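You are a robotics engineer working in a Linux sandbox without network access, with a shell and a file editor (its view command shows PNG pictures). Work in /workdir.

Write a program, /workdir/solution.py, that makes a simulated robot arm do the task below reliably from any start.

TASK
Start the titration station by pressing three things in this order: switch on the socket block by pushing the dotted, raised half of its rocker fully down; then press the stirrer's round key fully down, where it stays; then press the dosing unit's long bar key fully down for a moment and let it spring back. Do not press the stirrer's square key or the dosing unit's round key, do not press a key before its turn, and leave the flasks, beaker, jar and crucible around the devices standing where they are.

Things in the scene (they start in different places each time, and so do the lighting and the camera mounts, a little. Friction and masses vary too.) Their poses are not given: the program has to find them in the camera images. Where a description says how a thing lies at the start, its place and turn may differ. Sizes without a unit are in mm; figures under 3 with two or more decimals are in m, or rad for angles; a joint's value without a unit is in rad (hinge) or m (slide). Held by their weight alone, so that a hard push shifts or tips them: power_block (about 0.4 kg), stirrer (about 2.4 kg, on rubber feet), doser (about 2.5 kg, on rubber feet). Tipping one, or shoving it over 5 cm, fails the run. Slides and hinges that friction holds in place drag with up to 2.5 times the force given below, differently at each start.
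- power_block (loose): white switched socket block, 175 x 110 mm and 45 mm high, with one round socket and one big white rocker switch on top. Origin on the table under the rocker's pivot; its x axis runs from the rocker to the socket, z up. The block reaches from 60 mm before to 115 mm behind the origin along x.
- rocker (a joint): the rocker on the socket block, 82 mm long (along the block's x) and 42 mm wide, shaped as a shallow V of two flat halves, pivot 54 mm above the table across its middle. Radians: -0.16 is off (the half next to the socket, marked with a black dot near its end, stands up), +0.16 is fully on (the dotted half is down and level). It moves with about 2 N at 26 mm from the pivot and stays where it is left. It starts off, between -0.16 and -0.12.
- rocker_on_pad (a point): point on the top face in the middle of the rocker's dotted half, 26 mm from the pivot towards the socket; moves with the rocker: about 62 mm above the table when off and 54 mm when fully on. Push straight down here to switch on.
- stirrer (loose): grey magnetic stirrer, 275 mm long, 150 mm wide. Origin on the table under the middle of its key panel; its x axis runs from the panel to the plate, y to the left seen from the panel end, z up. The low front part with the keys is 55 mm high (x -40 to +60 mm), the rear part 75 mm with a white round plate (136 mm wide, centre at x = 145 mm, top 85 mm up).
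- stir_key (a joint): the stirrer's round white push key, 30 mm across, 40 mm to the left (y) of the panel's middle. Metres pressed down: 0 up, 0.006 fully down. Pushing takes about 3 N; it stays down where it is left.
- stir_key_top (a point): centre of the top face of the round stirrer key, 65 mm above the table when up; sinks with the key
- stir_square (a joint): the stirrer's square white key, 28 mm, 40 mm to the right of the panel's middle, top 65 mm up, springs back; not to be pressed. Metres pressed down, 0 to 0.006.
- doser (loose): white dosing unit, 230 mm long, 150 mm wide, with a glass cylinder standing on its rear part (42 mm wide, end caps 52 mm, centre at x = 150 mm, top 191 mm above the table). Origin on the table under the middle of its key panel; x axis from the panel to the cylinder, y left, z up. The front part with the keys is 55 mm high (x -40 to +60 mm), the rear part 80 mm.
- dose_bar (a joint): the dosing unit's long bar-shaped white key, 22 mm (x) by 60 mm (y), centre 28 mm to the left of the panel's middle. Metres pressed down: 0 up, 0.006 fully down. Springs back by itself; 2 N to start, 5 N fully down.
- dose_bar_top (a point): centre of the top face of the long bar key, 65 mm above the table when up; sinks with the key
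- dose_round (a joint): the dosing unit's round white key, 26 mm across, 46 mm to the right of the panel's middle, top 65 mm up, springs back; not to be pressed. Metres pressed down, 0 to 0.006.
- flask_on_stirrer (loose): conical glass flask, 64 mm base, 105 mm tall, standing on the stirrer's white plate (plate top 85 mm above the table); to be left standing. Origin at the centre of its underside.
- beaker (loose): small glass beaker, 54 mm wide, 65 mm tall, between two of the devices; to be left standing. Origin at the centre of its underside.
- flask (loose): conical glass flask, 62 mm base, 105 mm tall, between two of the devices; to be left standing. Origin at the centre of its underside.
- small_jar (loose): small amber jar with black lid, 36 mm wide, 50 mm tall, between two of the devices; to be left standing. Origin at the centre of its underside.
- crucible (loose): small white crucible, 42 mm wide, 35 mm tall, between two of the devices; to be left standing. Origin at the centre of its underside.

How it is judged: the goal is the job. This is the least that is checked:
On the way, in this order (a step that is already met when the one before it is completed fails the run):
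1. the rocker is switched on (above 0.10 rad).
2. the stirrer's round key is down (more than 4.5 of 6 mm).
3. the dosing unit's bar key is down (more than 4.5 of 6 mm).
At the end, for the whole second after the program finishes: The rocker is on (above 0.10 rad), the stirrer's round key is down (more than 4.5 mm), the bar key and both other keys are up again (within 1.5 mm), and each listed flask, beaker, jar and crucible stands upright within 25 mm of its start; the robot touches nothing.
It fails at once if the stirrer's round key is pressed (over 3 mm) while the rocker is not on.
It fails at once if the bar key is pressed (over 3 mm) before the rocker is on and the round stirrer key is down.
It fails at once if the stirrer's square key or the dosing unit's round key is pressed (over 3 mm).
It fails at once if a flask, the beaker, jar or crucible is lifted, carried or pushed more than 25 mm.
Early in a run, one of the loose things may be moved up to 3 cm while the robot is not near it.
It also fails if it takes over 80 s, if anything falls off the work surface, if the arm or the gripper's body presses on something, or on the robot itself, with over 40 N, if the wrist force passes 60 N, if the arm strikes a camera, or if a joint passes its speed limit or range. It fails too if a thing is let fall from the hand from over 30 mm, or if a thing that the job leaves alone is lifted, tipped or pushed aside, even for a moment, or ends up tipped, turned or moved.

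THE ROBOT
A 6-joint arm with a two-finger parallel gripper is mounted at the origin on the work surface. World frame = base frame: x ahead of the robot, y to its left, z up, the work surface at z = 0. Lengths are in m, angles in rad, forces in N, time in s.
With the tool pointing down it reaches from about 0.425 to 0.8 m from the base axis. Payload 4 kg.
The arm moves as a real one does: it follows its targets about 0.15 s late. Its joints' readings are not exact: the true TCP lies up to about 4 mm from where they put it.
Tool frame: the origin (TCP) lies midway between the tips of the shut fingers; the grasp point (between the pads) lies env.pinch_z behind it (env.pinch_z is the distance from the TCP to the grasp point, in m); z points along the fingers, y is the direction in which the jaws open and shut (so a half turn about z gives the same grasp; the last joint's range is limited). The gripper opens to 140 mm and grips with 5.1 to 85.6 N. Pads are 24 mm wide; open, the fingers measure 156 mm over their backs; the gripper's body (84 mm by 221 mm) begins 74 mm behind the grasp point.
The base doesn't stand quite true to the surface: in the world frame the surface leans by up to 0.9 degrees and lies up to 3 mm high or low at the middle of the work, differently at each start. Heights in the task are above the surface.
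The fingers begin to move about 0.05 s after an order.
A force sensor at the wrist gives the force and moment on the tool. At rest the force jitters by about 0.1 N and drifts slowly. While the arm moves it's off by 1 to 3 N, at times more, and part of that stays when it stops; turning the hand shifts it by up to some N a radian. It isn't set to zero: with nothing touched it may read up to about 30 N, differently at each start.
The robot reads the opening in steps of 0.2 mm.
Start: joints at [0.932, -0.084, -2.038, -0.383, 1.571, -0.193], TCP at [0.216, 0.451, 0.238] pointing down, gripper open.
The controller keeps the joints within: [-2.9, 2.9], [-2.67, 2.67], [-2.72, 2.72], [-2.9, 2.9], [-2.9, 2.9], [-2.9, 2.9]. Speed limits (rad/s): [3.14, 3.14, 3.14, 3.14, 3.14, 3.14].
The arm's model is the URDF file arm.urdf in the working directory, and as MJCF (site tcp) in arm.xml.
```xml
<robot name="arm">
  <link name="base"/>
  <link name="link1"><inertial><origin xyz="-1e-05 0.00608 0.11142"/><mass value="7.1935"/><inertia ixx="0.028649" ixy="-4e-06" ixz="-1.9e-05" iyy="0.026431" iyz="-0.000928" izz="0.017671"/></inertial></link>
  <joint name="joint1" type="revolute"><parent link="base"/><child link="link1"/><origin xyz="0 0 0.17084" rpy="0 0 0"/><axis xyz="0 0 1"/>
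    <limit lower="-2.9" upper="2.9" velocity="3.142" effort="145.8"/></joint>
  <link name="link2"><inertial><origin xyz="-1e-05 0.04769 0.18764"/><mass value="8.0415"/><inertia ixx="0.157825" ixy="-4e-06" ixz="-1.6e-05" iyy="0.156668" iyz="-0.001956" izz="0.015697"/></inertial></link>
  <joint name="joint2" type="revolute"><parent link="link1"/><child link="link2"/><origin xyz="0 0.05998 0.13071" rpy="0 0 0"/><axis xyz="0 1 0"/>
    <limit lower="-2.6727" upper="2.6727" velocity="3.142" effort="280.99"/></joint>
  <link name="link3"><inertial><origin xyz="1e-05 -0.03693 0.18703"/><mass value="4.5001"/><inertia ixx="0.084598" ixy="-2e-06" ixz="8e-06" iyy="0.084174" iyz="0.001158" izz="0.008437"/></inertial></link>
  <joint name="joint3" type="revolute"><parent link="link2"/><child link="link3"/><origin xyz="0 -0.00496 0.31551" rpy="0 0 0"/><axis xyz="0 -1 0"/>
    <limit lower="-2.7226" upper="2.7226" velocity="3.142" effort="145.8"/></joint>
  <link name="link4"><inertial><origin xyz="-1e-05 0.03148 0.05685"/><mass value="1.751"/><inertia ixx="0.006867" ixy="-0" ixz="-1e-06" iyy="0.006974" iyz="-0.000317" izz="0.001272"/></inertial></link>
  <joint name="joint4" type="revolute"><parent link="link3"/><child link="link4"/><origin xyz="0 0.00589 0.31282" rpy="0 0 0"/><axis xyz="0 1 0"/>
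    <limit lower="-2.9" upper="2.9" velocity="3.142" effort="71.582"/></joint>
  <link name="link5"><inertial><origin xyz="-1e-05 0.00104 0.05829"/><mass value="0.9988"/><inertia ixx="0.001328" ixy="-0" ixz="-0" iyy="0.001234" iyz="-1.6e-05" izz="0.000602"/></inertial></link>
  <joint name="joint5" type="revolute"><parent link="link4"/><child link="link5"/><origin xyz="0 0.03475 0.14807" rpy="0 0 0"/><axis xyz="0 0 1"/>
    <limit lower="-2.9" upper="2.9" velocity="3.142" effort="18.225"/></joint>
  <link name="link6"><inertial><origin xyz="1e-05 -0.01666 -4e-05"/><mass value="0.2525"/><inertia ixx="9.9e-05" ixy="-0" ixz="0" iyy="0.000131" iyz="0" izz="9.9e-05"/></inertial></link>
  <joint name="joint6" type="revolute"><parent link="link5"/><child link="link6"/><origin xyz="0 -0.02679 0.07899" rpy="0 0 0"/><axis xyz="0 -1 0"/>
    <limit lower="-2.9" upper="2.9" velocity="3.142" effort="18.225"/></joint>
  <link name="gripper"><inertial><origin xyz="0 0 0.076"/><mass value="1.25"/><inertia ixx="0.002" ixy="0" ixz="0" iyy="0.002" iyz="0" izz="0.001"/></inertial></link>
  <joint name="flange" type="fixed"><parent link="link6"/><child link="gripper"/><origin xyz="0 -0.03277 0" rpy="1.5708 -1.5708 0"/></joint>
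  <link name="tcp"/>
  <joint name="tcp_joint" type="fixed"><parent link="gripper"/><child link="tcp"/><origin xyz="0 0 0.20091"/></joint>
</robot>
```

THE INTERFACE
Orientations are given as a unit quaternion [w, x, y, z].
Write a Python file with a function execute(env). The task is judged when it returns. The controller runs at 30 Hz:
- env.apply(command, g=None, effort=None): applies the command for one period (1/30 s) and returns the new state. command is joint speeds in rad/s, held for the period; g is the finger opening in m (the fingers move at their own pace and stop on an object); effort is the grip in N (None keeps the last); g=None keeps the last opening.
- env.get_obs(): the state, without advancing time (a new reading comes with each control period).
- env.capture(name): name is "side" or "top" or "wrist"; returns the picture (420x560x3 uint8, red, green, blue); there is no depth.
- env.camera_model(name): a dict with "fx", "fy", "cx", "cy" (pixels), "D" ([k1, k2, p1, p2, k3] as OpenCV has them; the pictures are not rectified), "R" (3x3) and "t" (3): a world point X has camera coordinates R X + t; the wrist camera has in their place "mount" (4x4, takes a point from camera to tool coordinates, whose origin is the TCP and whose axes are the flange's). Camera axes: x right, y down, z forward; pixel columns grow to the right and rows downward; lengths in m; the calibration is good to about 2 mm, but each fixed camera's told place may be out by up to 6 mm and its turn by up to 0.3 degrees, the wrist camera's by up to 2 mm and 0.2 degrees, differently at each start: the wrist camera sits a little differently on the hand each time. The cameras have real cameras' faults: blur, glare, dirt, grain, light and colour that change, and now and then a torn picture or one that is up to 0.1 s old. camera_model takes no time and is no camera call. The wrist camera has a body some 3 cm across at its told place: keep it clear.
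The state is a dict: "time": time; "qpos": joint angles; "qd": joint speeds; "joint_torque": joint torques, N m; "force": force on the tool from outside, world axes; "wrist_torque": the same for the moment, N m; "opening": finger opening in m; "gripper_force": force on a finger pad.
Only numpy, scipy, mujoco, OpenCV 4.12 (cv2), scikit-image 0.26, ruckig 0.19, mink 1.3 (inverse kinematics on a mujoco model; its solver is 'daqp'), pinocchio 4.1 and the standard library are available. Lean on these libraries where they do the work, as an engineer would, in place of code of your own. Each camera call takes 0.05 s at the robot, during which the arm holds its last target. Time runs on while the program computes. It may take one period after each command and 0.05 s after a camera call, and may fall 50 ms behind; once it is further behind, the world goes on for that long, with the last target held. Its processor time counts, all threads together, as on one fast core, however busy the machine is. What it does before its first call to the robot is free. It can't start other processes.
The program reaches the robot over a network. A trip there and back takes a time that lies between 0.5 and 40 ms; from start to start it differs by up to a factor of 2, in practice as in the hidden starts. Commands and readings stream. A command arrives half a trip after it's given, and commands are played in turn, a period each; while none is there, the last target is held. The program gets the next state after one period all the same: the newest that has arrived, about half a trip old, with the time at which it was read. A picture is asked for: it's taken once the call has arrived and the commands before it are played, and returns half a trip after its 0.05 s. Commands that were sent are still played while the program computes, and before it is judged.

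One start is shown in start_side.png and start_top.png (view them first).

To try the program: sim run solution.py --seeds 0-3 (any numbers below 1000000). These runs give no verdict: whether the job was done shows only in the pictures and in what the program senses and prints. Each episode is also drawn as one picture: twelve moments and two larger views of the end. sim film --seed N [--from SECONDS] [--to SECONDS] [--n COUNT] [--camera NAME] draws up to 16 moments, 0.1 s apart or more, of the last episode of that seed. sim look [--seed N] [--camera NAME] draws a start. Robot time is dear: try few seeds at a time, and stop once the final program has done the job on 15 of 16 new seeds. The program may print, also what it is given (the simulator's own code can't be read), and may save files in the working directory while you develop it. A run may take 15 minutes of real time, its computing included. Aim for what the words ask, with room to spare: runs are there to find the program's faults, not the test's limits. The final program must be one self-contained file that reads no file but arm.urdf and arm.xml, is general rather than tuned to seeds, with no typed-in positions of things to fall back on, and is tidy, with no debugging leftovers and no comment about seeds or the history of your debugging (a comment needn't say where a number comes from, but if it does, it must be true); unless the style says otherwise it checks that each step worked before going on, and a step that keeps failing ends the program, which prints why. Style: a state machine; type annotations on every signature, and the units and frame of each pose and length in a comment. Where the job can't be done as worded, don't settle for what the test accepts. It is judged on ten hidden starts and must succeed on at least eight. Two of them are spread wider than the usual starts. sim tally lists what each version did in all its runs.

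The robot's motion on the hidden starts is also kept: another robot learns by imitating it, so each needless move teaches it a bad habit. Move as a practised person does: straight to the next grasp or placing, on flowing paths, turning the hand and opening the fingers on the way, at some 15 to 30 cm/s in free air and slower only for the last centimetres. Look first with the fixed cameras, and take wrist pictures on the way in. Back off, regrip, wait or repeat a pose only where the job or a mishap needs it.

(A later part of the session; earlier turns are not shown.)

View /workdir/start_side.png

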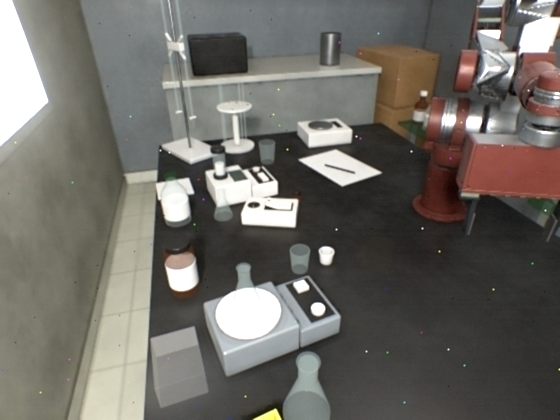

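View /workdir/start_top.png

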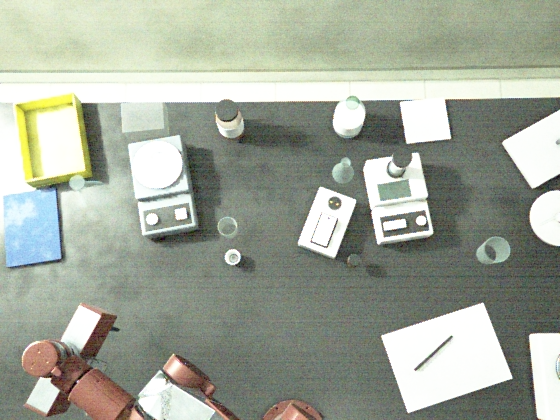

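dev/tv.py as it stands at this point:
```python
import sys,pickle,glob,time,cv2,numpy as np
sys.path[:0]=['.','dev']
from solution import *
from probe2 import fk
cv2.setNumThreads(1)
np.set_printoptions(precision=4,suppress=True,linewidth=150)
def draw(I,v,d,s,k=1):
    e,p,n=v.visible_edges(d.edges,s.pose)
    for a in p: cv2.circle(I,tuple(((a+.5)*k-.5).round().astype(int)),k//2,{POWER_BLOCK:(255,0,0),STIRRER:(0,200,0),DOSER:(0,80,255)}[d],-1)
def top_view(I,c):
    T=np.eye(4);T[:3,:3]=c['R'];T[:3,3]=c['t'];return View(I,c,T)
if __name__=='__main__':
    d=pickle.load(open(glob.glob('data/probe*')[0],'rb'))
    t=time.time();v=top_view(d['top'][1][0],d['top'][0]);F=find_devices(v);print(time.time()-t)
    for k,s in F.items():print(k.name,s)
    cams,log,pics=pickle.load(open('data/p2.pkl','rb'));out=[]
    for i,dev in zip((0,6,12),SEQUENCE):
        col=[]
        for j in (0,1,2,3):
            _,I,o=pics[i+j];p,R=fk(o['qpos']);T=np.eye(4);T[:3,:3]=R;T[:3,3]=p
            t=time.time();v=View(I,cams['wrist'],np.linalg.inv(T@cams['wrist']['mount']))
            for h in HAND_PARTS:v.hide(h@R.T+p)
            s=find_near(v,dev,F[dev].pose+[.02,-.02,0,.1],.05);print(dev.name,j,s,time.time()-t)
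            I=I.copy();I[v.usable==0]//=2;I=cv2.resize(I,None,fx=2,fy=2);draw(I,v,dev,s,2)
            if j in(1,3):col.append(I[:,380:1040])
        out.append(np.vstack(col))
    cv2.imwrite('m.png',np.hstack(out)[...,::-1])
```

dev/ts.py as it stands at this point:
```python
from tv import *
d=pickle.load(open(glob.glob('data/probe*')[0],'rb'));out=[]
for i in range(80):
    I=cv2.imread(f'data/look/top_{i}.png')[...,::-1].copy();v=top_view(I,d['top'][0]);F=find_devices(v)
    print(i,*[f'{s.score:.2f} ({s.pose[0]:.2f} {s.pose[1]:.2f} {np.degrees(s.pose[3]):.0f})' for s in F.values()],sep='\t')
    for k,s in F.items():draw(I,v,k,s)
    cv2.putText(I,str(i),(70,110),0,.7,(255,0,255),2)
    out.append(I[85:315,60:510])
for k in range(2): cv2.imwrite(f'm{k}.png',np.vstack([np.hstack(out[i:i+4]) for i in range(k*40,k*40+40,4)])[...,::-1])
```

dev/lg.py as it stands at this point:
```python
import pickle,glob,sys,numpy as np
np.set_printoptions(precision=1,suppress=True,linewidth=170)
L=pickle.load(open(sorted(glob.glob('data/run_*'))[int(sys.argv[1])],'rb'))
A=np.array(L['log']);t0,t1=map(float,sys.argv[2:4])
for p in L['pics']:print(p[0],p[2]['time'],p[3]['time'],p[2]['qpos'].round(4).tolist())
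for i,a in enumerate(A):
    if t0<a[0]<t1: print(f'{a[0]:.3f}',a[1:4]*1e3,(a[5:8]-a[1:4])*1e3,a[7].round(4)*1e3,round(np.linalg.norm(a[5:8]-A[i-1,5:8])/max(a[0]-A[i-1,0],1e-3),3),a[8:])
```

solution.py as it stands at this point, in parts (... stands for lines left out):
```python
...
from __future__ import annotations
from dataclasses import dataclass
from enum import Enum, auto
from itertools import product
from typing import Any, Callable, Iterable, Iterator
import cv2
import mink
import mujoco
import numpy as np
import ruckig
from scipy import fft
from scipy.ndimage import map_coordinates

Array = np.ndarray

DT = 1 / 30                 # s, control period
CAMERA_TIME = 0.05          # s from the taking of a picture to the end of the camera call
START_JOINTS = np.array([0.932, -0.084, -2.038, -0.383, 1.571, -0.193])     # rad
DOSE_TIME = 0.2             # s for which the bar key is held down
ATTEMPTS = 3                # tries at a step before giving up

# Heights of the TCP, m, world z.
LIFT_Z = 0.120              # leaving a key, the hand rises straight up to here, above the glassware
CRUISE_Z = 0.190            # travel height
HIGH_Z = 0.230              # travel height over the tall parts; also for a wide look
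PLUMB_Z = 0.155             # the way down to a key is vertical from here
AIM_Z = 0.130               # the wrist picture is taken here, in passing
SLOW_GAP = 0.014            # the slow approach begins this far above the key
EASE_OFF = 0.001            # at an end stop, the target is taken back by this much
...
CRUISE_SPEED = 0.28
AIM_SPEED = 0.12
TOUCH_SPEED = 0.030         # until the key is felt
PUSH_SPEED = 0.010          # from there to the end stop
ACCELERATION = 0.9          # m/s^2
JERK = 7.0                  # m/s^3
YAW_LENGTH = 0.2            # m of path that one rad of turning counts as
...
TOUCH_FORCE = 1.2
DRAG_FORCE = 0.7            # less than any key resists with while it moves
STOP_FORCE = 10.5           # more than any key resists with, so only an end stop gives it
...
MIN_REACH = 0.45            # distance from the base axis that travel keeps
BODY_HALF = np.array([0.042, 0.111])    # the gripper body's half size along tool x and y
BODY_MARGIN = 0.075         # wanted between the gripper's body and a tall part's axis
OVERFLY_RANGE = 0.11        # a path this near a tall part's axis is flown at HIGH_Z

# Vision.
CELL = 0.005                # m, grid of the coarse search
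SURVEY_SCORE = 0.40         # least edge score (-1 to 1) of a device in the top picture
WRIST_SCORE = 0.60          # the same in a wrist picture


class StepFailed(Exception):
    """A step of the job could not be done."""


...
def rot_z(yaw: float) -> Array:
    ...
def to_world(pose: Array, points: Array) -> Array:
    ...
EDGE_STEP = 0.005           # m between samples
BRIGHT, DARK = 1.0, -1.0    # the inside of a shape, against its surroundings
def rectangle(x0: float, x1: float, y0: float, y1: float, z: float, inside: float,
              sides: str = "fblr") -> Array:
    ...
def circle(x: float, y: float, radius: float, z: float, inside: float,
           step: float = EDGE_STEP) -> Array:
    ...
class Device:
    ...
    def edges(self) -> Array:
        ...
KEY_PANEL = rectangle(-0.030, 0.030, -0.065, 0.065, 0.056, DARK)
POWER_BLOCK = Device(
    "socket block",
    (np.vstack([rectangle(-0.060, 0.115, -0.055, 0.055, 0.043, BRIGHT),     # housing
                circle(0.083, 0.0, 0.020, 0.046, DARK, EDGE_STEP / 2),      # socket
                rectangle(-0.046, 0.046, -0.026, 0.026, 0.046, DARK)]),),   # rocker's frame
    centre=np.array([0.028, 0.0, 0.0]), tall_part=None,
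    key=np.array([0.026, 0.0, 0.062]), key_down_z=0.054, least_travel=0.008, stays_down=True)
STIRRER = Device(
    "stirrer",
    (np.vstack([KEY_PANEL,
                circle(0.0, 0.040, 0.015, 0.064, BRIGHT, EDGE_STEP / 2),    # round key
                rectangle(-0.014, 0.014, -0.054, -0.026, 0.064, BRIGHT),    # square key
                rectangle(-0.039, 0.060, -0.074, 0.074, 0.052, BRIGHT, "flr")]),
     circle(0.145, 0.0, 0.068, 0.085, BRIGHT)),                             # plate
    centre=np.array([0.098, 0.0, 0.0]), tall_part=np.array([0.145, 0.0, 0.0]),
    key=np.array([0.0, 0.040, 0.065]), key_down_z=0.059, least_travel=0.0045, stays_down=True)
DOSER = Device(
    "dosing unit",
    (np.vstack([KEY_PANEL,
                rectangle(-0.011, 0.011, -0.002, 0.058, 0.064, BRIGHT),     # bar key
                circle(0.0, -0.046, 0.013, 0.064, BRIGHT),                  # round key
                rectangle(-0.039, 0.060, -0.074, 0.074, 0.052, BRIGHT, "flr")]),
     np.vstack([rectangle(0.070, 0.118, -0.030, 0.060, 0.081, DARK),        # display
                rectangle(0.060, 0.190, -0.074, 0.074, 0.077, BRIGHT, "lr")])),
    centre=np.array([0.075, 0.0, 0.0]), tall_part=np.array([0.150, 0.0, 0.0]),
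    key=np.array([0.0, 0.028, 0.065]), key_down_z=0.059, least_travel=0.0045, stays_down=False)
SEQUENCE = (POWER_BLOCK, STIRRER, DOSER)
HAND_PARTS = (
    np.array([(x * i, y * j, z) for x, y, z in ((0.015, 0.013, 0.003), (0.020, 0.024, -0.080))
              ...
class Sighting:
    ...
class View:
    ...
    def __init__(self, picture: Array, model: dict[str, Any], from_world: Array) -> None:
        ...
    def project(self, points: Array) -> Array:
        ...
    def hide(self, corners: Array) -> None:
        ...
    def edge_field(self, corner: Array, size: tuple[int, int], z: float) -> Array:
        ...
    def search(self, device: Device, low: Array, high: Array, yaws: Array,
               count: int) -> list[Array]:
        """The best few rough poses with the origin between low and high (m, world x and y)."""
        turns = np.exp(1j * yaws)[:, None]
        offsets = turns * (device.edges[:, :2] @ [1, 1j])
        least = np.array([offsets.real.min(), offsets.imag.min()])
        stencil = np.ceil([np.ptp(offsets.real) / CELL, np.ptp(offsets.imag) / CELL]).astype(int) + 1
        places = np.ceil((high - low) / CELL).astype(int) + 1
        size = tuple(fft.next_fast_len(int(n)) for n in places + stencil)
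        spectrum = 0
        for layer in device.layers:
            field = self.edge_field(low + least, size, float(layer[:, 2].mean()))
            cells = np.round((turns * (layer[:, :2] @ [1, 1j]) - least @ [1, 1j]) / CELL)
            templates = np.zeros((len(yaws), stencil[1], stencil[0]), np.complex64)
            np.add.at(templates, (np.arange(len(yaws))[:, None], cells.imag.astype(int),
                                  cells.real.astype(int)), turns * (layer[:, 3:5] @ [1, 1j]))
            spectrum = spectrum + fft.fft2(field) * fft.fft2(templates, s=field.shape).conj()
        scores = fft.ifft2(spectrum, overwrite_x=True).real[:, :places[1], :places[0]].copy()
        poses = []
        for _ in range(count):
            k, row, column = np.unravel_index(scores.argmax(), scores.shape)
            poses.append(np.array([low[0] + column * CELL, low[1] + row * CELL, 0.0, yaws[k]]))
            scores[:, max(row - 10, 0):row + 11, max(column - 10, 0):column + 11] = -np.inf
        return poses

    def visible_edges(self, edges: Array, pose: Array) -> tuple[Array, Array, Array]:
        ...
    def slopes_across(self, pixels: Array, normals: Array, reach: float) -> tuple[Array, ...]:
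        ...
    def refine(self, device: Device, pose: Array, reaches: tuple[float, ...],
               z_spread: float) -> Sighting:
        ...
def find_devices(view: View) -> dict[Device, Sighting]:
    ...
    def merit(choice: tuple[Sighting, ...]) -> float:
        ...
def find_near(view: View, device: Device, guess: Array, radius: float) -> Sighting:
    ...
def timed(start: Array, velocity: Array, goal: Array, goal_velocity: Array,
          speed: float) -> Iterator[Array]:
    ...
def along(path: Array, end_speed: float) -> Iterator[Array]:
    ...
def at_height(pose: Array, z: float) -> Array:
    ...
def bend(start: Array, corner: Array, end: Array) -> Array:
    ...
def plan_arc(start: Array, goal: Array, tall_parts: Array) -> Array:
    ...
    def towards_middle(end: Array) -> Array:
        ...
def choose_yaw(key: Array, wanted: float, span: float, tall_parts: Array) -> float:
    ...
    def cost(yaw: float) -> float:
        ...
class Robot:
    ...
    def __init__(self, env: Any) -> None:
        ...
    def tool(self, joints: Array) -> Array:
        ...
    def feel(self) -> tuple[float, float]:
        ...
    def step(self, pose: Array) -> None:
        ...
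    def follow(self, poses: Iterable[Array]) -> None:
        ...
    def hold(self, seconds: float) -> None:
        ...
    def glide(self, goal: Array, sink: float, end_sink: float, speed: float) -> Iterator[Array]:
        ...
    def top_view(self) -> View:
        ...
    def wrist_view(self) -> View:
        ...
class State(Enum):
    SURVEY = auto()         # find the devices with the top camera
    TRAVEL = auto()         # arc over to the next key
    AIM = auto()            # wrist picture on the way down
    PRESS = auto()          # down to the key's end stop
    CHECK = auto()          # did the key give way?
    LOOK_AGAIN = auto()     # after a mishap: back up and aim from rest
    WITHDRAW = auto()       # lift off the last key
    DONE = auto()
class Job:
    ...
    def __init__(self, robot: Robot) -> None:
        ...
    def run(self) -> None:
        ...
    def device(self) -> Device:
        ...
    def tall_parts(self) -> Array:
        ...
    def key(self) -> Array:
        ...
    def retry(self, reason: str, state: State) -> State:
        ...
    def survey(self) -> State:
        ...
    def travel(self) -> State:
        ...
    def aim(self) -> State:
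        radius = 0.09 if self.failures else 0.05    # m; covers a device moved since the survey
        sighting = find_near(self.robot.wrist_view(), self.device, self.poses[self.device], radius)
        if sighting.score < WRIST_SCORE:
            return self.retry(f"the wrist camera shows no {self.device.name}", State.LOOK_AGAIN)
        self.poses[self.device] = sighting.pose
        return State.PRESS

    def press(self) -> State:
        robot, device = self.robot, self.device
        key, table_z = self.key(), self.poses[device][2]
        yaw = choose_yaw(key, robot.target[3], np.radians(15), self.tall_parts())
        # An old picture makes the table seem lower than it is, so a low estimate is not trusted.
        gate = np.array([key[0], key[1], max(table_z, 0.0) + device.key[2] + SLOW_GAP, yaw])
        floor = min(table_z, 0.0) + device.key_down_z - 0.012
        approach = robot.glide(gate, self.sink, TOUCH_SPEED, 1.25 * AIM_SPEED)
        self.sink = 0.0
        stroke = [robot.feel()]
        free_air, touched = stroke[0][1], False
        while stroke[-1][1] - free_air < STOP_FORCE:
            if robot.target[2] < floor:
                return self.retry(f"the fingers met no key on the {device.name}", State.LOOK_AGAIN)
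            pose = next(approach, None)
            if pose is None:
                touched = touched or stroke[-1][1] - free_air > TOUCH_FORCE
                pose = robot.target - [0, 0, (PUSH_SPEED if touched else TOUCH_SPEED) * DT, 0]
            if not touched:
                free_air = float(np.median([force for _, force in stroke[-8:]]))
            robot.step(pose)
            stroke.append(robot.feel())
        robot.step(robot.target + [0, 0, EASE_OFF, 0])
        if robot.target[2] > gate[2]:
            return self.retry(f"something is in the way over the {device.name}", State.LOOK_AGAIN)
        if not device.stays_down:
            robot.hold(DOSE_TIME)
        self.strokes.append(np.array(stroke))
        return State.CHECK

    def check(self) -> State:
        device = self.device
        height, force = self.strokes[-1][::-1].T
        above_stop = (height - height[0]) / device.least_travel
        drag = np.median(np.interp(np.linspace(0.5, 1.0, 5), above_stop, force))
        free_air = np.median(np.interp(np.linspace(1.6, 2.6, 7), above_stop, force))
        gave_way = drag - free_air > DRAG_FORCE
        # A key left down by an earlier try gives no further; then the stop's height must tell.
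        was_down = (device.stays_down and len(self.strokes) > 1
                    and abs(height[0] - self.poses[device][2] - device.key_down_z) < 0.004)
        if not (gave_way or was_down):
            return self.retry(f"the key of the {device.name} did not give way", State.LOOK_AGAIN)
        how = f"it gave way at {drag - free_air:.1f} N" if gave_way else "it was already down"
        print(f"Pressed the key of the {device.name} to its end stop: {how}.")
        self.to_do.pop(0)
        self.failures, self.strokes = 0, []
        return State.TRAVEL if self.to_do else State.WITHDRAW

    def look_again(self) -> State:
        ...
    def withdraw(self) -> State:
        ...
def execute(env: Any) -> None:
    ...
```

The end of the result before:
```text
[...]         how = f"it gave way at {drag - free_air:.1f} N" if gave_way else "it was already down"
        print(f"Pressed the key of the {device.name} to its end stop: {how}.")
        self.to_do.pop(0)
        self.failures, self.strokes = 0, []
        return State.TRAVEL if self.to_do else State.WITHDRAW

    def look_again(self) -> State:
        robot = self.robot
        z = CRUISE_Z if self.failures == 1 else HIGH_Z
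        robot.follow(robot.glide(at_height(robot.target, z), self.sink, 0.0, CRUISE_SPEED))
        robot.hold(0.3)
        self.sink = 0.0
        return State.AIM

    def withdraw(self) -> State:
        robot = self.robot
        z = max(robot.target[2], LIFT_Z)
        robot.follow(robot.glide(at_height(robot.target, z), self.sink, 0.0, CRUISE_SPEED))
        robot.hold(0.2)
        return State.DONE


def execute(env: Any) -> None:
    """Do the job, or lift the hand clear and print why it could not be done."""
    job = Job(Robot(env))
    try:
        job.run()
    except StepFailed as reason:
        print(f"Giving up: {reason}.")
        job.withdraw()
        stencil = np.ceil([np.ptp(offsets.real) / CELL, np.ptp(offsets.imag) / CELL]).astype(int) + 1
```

```bash
cd /workdir; python - <<'E'
s=open('solution.py').read()
def rep(a,b):
    global s
    assert a in s,a
    s=s.replace(a,b)
rep('''        stencil = np.ceil([np.ptp(offsets.real) / CELL, np.ptp(offsets.imag) / CELL]).astype(int) + 1
''','''        extent = np.array([np.ptp(offsets.real), np.ptp(offsets.imag)])
        stencil = np.ceil(extent / CELL).astype(int) + 1
''')
rep('''        """The best few rough poses with the origin between low and high (m, world x and y)."""
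''','''        """The best few rough poses with the origin between low and high (m, world x and y).

        At each of the yaws (rad), the model's normals are correlated with the picture's slopes;
        both are held as complex numbers x + iy.
        """
''')
rep("0.09 if self.failures else 0.05 ","0.09 if self.failures else 0.06 ")
rep("# Heights of the TCP, m, world z.","# Heights of the TCP and vertical distances, m, world z.")
rep('''START_JOINTS = np.array([0.932, -0.084, -2.038, -0.383, 1.571, -0.193])     # rad
DOSE_TIME = 0.2             # s for which the bar key is held down
ATTEMPTS = 3                # tries at a step before giving up
''','''DOSE_TIME = 0.2             # s for which the bar key is held down
ATTEMPTS = 3                # tries at a step before giving up
START_JOINTS = np.array([0.932, -0.084, -2.038, -0.383, 1.571, -0.193])     # rad
''')
rep('''    def press(self) -> State:
''','''    def press(self) -> State:
        """Sink briskly to the gate (a hand pose), then slowly to the floor (m, world z) at most."""
''')
rep('''    def check(self) -> State:
''','''    def check(self) -> State:
        """Compare the force (N) just above the stop's height (m, world z) with that in free air."""
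''')
open('solution.py','w').write(s)
E
awk 'length>100' solution.py; sed -n '/def visible_edges/,/^# Motion/p' solution.py
cat > dev/fp.py <<'E'
from tv import *
rng=np.random.default_rng(0);good=[];bad=[];lost=0
for f in sorted(glob.glob('data/run_*')):
    L=pickle.load(open(f,'rb'));W=[p for p in L['pics'] if p[0]=='wrist']
    for p,e in zip(W,L['ev']):
        v=View(p[1],p[4],e[3]);v.usable=e[4];d=[x for x in SEQUENCE if x.name==e[0]][0]
        ref=find_near(v,d,e[5],.06)
        for k in range(8):
            a=rng.uniform(0,6.28);r=[.05,.11][k%2];s=find_near(v,d,ref.pose+[r*np.cos(a),r*np.sin(a),0,rng.uniform(-.15,.15)],.06)
            err=np.linalg.norm((s.pose-ref.pose)[:2])
            (good if err<.003 else bad).append(s.score);lost+=(k%2==0 and err>=.003)
print(len(good),np.sort(good)[:5],len(bad),np.sort(bad)[-8:],lost)
E
python dev/fp.py; python dev/ts.py | awk '{print $2,$6,$10}' | tr ' ' '\n' | sort | head -3
```

```text
    def visible_edges(self, edges: Array, pose: Array) -> tuple[Array, Array, Array]:
        """The edge samples in sight of a device at pose, with their pixels and picture normals."""
        pixels = self.project(to_world(pose, edges[:, :3]))
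        along = np.cross(edges[:, 3:], [0.0, 0.0, 1.0])
        tangent = self.project(to_world(pose, edges[:, :3] + 0.001 * along)) - pixels
        normals = np.column_stack([tangent[:, 1], -tangent[:, 0]])
        normals /= np.linalg.norm(normals, axis=1, keepdims=True)
        seen = map_coordinates(self.usable, pixels.T[::-1], order=0) > 0
        return edges[seen], pixels[seen], normals[seen]

    def slopes_across(self, pixels: Array, normals: Array, reach: float) -> tuple[Array, ...]:
        """Shifts along the normals (pixels, up to reach), and the slope and its length at each."""
        shifts = np.arange(-reach, reach + 0.01, 0.25)
        where = (pixels[:, None] + shifts[:, None] * normals[:, None]).astype(np.float32)
        gx, gy = (cv2.remap(g, where, None, cv2.INTER_CUBIC) for g in self.gradient)
        return shifts, gx * normals[:, :1] + gy * normals[:, 1:], np.hypot(gx, gy)

    def refine(self, device: Device, pose: Array, reaches: tuple[float, ...],
               z_spread: float) -> Sighting:
        """Pull the model's edges onto the picture's, looking reaches (pixels) far in turn.

        z_spread (m) says how far the device's origin may lie from world z = 0. A fifth unknown
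        takes up the pixels by which bright areas bleed into dark ones.
        """
        state = np.append(pose, 0.0)
        for reach in reaches:
            edges, pixels, normals = self.visible_edges(device.edges, state[:4])
            if len(edges) < 0.35 * len(device.edges):
                return Sighting(pose, -1.0)
            shifts, slope, _ = self.slopes_across(pixels - state[4] * normals, normals, reach)
            strength = np.clip(slope.max(axis=1) / (2 * self.grain), 0.0, 1.0)
            # Robust linear fit; the last two rows pull the height and the bleed towards zero.
            moved = [self.project(to_world(state[:4] + nudge, edges[:, :3])) - pixels
                     for nudge in 1e-5 * np.eye(4)]
            jacobian = np.column_stack([*(np.array(moved) * normals).sum(axis=2) / 1e-5,
                                        -np.ones(len(edges))])
            prior = np.array([[0, 0, 1 / z_spread, 0, 0], [0, 0, 0, 0, 1.0]])
            miss, change = shifts[slope.argmax(axis=1)], np.zeros(5)
            for scale in np.geomspace(reach, 0.7, 5):
                weight = strength / np.hypot(1.0, (miss - jacobian @ change) / scale)
                change = np.linalg.lstsq(np.vstack([weight[:, None] * jacobian, prior]),
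                                         np.append(weight * miss, -prior @ state))[0]
            state = state + change
        _, pixels, normals = self.visible_edges(device.edges, state[:4])
        if len(pixels) == 0:
            return Sighting(pose, -1.0)
        _, slope, length = self.slopes_across(pixels - state[4] * normals, normals, 0.5)
        return Sighting(state[:4], float((slope / np.hypot(length, self.grain)).max(axis=1).mean()))


def find_devices(view: View) -> dict[Device, Sighting]:
    """The best sighting of each device within the arm's reach, no two in the same place."""
    low, high = np.array([0.30, -0.62]), np.array([0.82, 0.62])     # m, world x and y
    yaws = np.radians(np.arange(-77, 78, 7))
    options = [[view.refine(device, pose, (3.0, 2.0, 1.5), z_spread=0.0002)
                for pose in view.search(device, low, high, yaws, count=3)] for device in SEQUENCE]

    def merit(choice: tuple[Sighting, ...]) -> float:
        centres = [to_world(s.pose, d.centre) for d, s in zip(SEQUENCE, choice)]
        clashes = sum(np.linalg.norm(centres[i] - centres[i - 1]) < 0.11 for i in range(3))
        return sum(s.score for s in choice) - clashes

    return dict(zip(SEQUENCE, max(product(*options), key=merit)))


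def find_near(view: View, device: Device, guess: Array, radius: float) -> Sighting:
    """The device in a wrist picture, within radius (m) of the guessed pose."""
    yaws = guess[3] + np.radians(np.arange(-10, 11, 5))
    rough = view.search(device, guess[:2] - radius, guess[:2] + radius, yaws, count=1)[0]
    return view.refine(device, rough, (8.0, 6.0, 3.0, 2.0), z_spread=0.01)


# ---------------------------------------------------------------------------------------------
# Motion
132 [0.9061 0.9062 0.9062 0.9062 0.9177] 132 [0.5412 0.5462 0.5503 0.5533 0.5707 0.5779 0.5781 0.6178] 0
0.73
0.79
0.82
```

```bash
cd /workdir; sed -i 's/WRIST_SCORE = 0.60/WRIST_SCORE = 0.70/; s/        along = np.cross/        lengthwise = np.cross/; s/0.001 \* along))/0.001 * lengthwise))/' solution.py; sim run solution.py --seeds 1000-1007
```

```text
seed 1000: ran (18.42 s, 0.08 s of it while the program computed)
  peaks (forces smoothed over 0.04 s; joint_speed as a share of its limit): {'wrist_N': 27.56, 'joint_speed': 0.3}
  printed:
    Pressed the key of the socket block to its end stop: it gave way at 3.0 N.
    Pressed the key of the stirrer to its end stop: it gave way at 7.2 N.
    Pressed the key of the dosing unit to its end stop: it gave way at 3.4 N.
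seed 1001: ran (15.67 s, 0.1 s of it while the program computed)
  peaks (forces smoothed over 0.04 s; joint_speed as a share of its limit): {'wrist_N': 29.12, 'joint_speed': 0.32}
  printed:
    Pressed the key of the socket block to its end stop: it gave way at 1.8 N.
    Pressed the key of the stirrer to its end stop: it gave way at 3.1 N.
    Pressed the key of the dosing unit to its end stop: it gave way at 3.2 N.
seed 1002: ran (17.1 s, 0.09 s of it while the program computed)
  peaks (forces smoothed over 0.04 s; joint_speed as a share of its limit): {'wrist_N': 26.54, 'joint_speed': 0.29}
  printed:
    Pressed the key of the socket block to its end stop: it gave way at 2.0 N.
    Pressed the key of the stirrer to its end stop: it gave way at 4.2 N.
    Pressed the key of the dosing unit to its end stop: it gave way at 2.8 N.
seed 1003: ran (13.47 s, 0.1 s of it while the program computed)
  peaks (forces smoothed over 0.04 s; joint_speed as a share of its limit): {'wrist_N': 28.43, 'joint_speed': 0.38}
  printed:
    Pressed the key of the socket block to its end stop: it gave way at 1.9 N.
    Pressed the key of the stirrer to its end stop: it gave way at 5.0 N.
    Pressed the key of the dosing unit to its end stop: it gave way at 3.8 N.
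seed 1004: ran (17.64 s, 0.1 s of it while the program computed)
  peaks (forces smoothed over 0.04 s; joint_speed as a share of its limit): {'wrist_N': 22.09, 'joint_speed': 0.25}
  printed:
    Pressed the key of the socket block to its end stop: it gave way at 2.8 N.
    Pressed the key of the stirrer to its end stop: it gave way at 4.7 N.
    Pressed the key of the dosing unit to its end stop: it gave way at 3.3 N.
seed 1005: ran (18.65 s, 0.11 s of it while the program computed)
  peaks (forces smoothed over 0.04 s; joint_speed as a share of its limit): {'wrist_N': 25.2, 'joint_speed': 0.23}
  printed:
    Pressed the key of the socket block to its end stop: it gave way at 3.2 N.
    Pressed the key of the stirrer to its end stop: it gave way at 6.2 N.
    Pressed the key of the dosing unit to its end stop: it gave way at 3.2 N.
seed 1006: ran (13.28 s, 0.07 s of it while the program computed)
  peaks (forces smoothed over 0.04 s; joint_speed as a share of its limit): {'wrist_N': 30.63, 'joint_speed': 0.37}
  printed:
    Pressed the key of the socket block to its end stop: it gave way at 2.9 N.
    Pressed the key of the stirrer to its end stop: it gave way at 3.9 N.
    Pressed the key of the dosing unit to its end stop: it gave way at 3.4 N.
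seed 1007: ran (15.09 s, 0.08 s of it while the program computed)
  peaks (forces smoothed over 0.04 s; joint_speed as a share of its limit): {'wrist_N': 26.38, 'joint_speed': 0.25}
  printed:
    Pressed the key of the socket block to its end stop: it gave way at 1.8 N.
    Pressed the key of the stirrer to its end stop: it gave way at 3.5 N.
    Pressed the key of the dosing unit to its end stop: it gave way at 3.1 N.
seed 1000 drawn, picture: /workdir/pics/film_19_1000.png
seed 1001 drawn, picture: /workdir/pics/film_19_1001.png
seed 1002 drawn, picture: /workdir/pics/film_19_1002.png
seed 1003 drawn, picture: /workdir/pics/film_19_1003.png
seed 1004 drawn, picture: /workdir/pics/film_19_1004.png
seed 1005 drawn, picture: /workdir/pics/film_19_1005.png
seed 1006 drawn, picture: /workdir/pics/film_19_1006.png
seed 1007 drawn, picture: /workdir/pics/film_19_1007.png
8 run
```

```bash
cd /workdir; sim run solution.py --seeds 1008-1015 | grep -v drawn; sim tally | tail -4; python - <<'E'
import cv2,glob,numpy as np
I=[cv2.imread(glob.glob(f'pics/film_*_{s}.png')[-1])[675:] for s in range(1000,1016)]
I=[np.hstack([i[90:370,130:600],i[70:350,660:1130]]) for i in I]
cv2.imwrite('m.png',np.vstack([np.hstack(I[i:i+2]) for i in range(0,16,2)]))
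E
```

View /workdir/m.png

```text
seed 1008: ran (15.52 s, 0.11 s of it while the program computed)
  peaks (forces smoothed over 0.04 s; joint_speed as a share of its limit): {'wrist_N': 24.97, 'joint_speed': 0.32}
  printed:
    Pressed the key of the socket block to its end stop: it gave way at 2.5 N.
    Pressed the key of the stirrer to its end stop: it gave way at 5.9 N.
    Pressed the key of the dosing unit to its end stop: it gave way at 3.8 N.
seed 1009: ran (17.82 s, 0.11 s of it while the program computed)
  peaks (forces smoothed over 0.04 s; joint_speed as a share of its limit): {'wrist_N': 23.69, 'joint_speed': 0.26}
  printed:
    Pressed the key of the socket block to its end stop: it gave way at 1.7 N.
    Pressed the key of the stirrer to its end stop: it gave way at 5.8 N.
    Pressed the key of the dosing unit to its end stop: it gave way at 3.5 N.
seed 1010: ran (16.26 s, 0.12 s of it while the program computed)
  peaks (forces smoothed over 0.04 s; joint_speed as a share of its limit): {'wrist_N': 29.04, 'joint_speed': 0.3}
  printed:
    Pressed the key of the socket block to its end stop: it gave way at 3.1 N.
    Pressed the key of the stirrer to its end stop: it gave way at 6.2 N.
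    Pressed the key of the dosing unit to its end stop: it gave way at 3.0 N.
seed 1011: ran (16.02 s, 0.11 s of it while the program computed)
  peaks (forces smoothed over 0.04 s; joint_speed as a share of its limit): {'wrist_N': 28.56, 'joint_speed': 0.25}
  printed:
    Pressed the key of the socket block to its end stop: it gave way at 3.5 N.
    Pressed the key of the stirrer to its end stop: it gave way at 3.7 N.
    Pressed the key of the dosing unit to its end stop: it gave way at 3.1 N.
seed 1012: ran (15.62 s, 0.08 s of it while the program computed)
  peaks (forces smoothed over 0.04 s; joint_speed as a share of its limit): {'wrist_N': 25.44, 'joint_speed': 0.41}
  printed:
    Pressed the key of the socket block to its end stop: it gave way at 3.3 N.
    Pressed the key of the stirrer to its end stop: it gave way at 6.7 N.
    Pressed the key of the dosing unit to its end stop: it gave way at 3.5 N.
seed 1013: ran (15.67 s, 0.1 s of it while the program computed)
  peaks (forces smoothed over 0.04 s; joint_speed as a share of its limit): {'wrist_N': 23.07, 'joint_speed': 0.32}
  printed:
    Pressed the key of the socket block to its end stop: it gave way at 2.2 N.
    Pressed the key of the stirrer to its end stop: it gave way at 5.8 N.
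    Pressed the key of the dosing unit to its end stop: it gave way at 3.1 N.
seed 1014: ran (14.28 s, 0.11 s of it while the program computed)
  peaks (forces smoothed over 0.04 s; joint_speed as a share of its limit): {'wrist_N': 30.1, 'joint_speed': 0.43}
  printed:
    Pressed the key of the socket block to its end stop: it gave way at 2.6 N.
    Pressed the key of the stirrer to its end stop: it gave way at 4.8 N.
    Pressed the key of the dosing unit to its end stop: it gave way at 2.8 N.
seed 1015: ran (17.12 s, 0.11 s of it while the program computed)
  peaks (forces smoothed over 0.04 s; joint_speed as a share of its limit): {'wrist_N': 26.67, 'joint_speed': 0.28}
  printed:
    Pressed the key of the socket block to its end stop: it gave way at 1.8 N.
    Pressed the key of the stirrer to its end stop: it gave way at 4.1 N.
    Pressed the key of the dosing unit to its end stop: it gave way at 2.9 N.
8 run
version 3, dev/logged.py: 3 runs, on seeds 0-2; peak wrist force 35 N, highest fall 0 mm, largest shift of a thing to be left alone 1 mm
version 4, dev/logged.py: 4 runs, on seeds 9,11,20,35; peak wrist force 27 N, highest fall 0 mm, largest shift of a thing to be left alone 0 mm
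version 5, dev/faulty.py: 2 runs, on seeds 3,64; peak wrist force 35 N, highest fall 0 mm, largest shift of a thing to be left alone 2 mm
version 6, solution.py as it stands: 16 runs, on seeds 1000-1015; peak wrist force 31 N, highest fall 0 mm, largest shift of a thing to be left alone 0 mm
```

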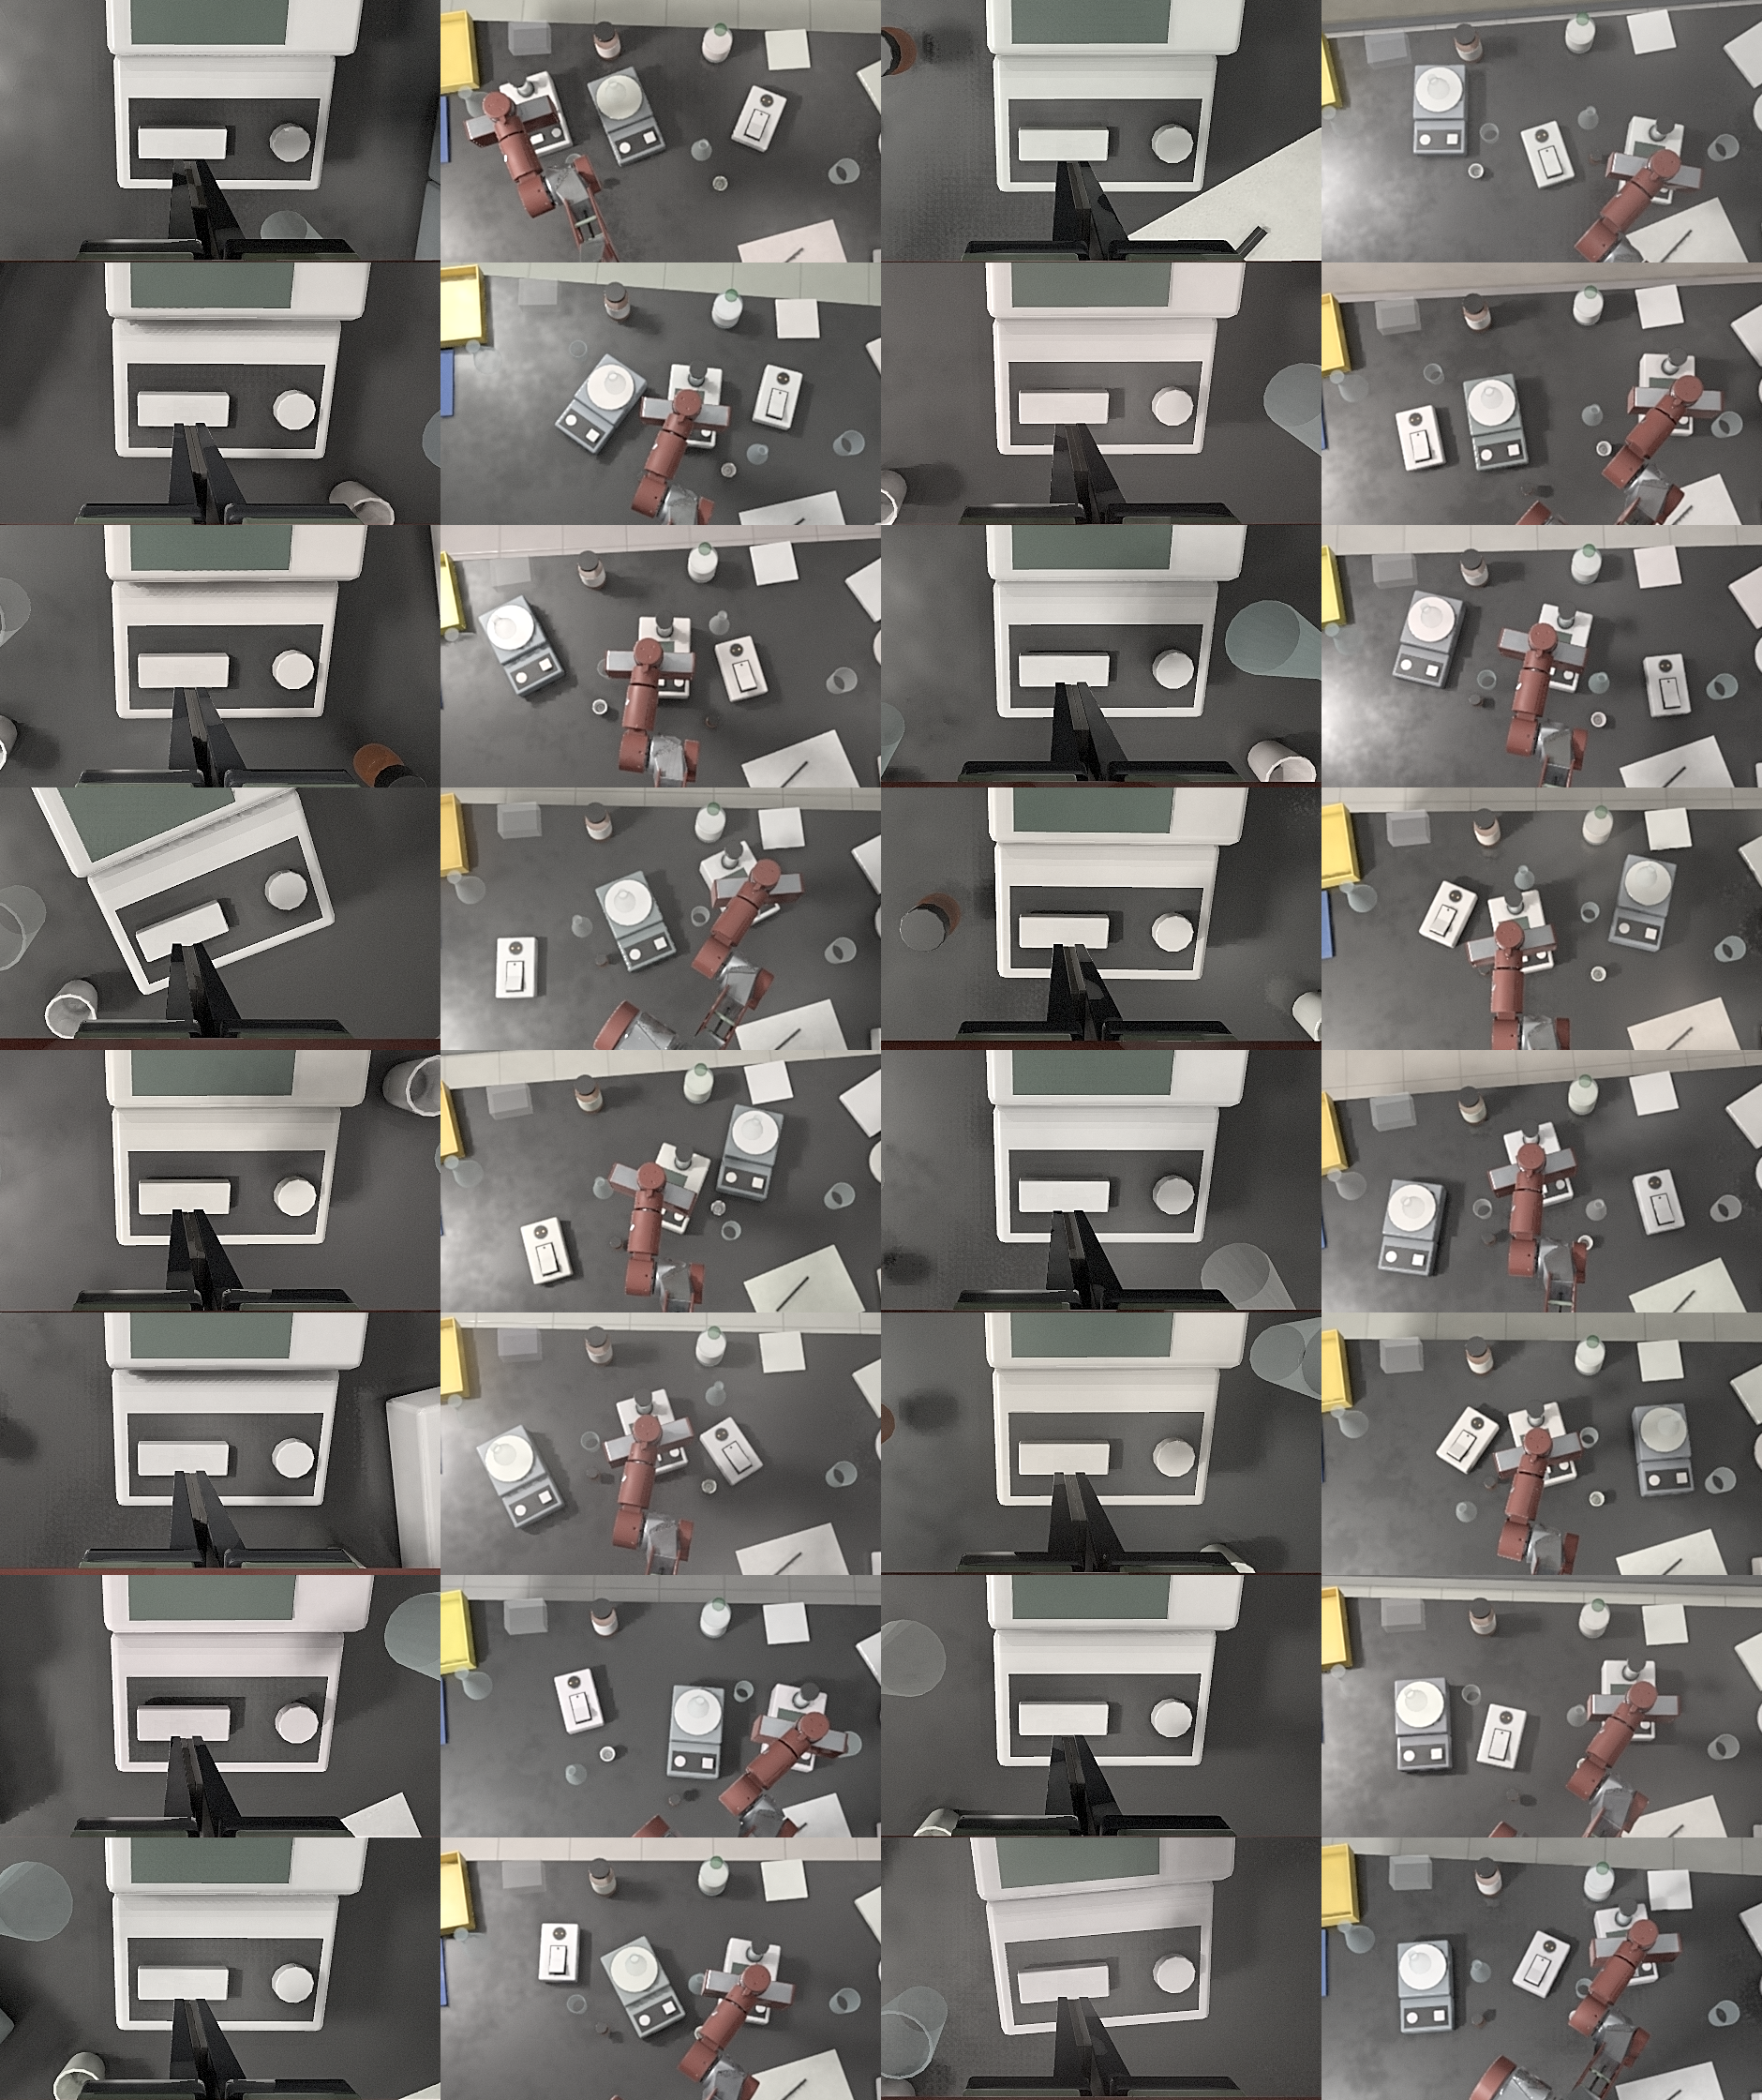

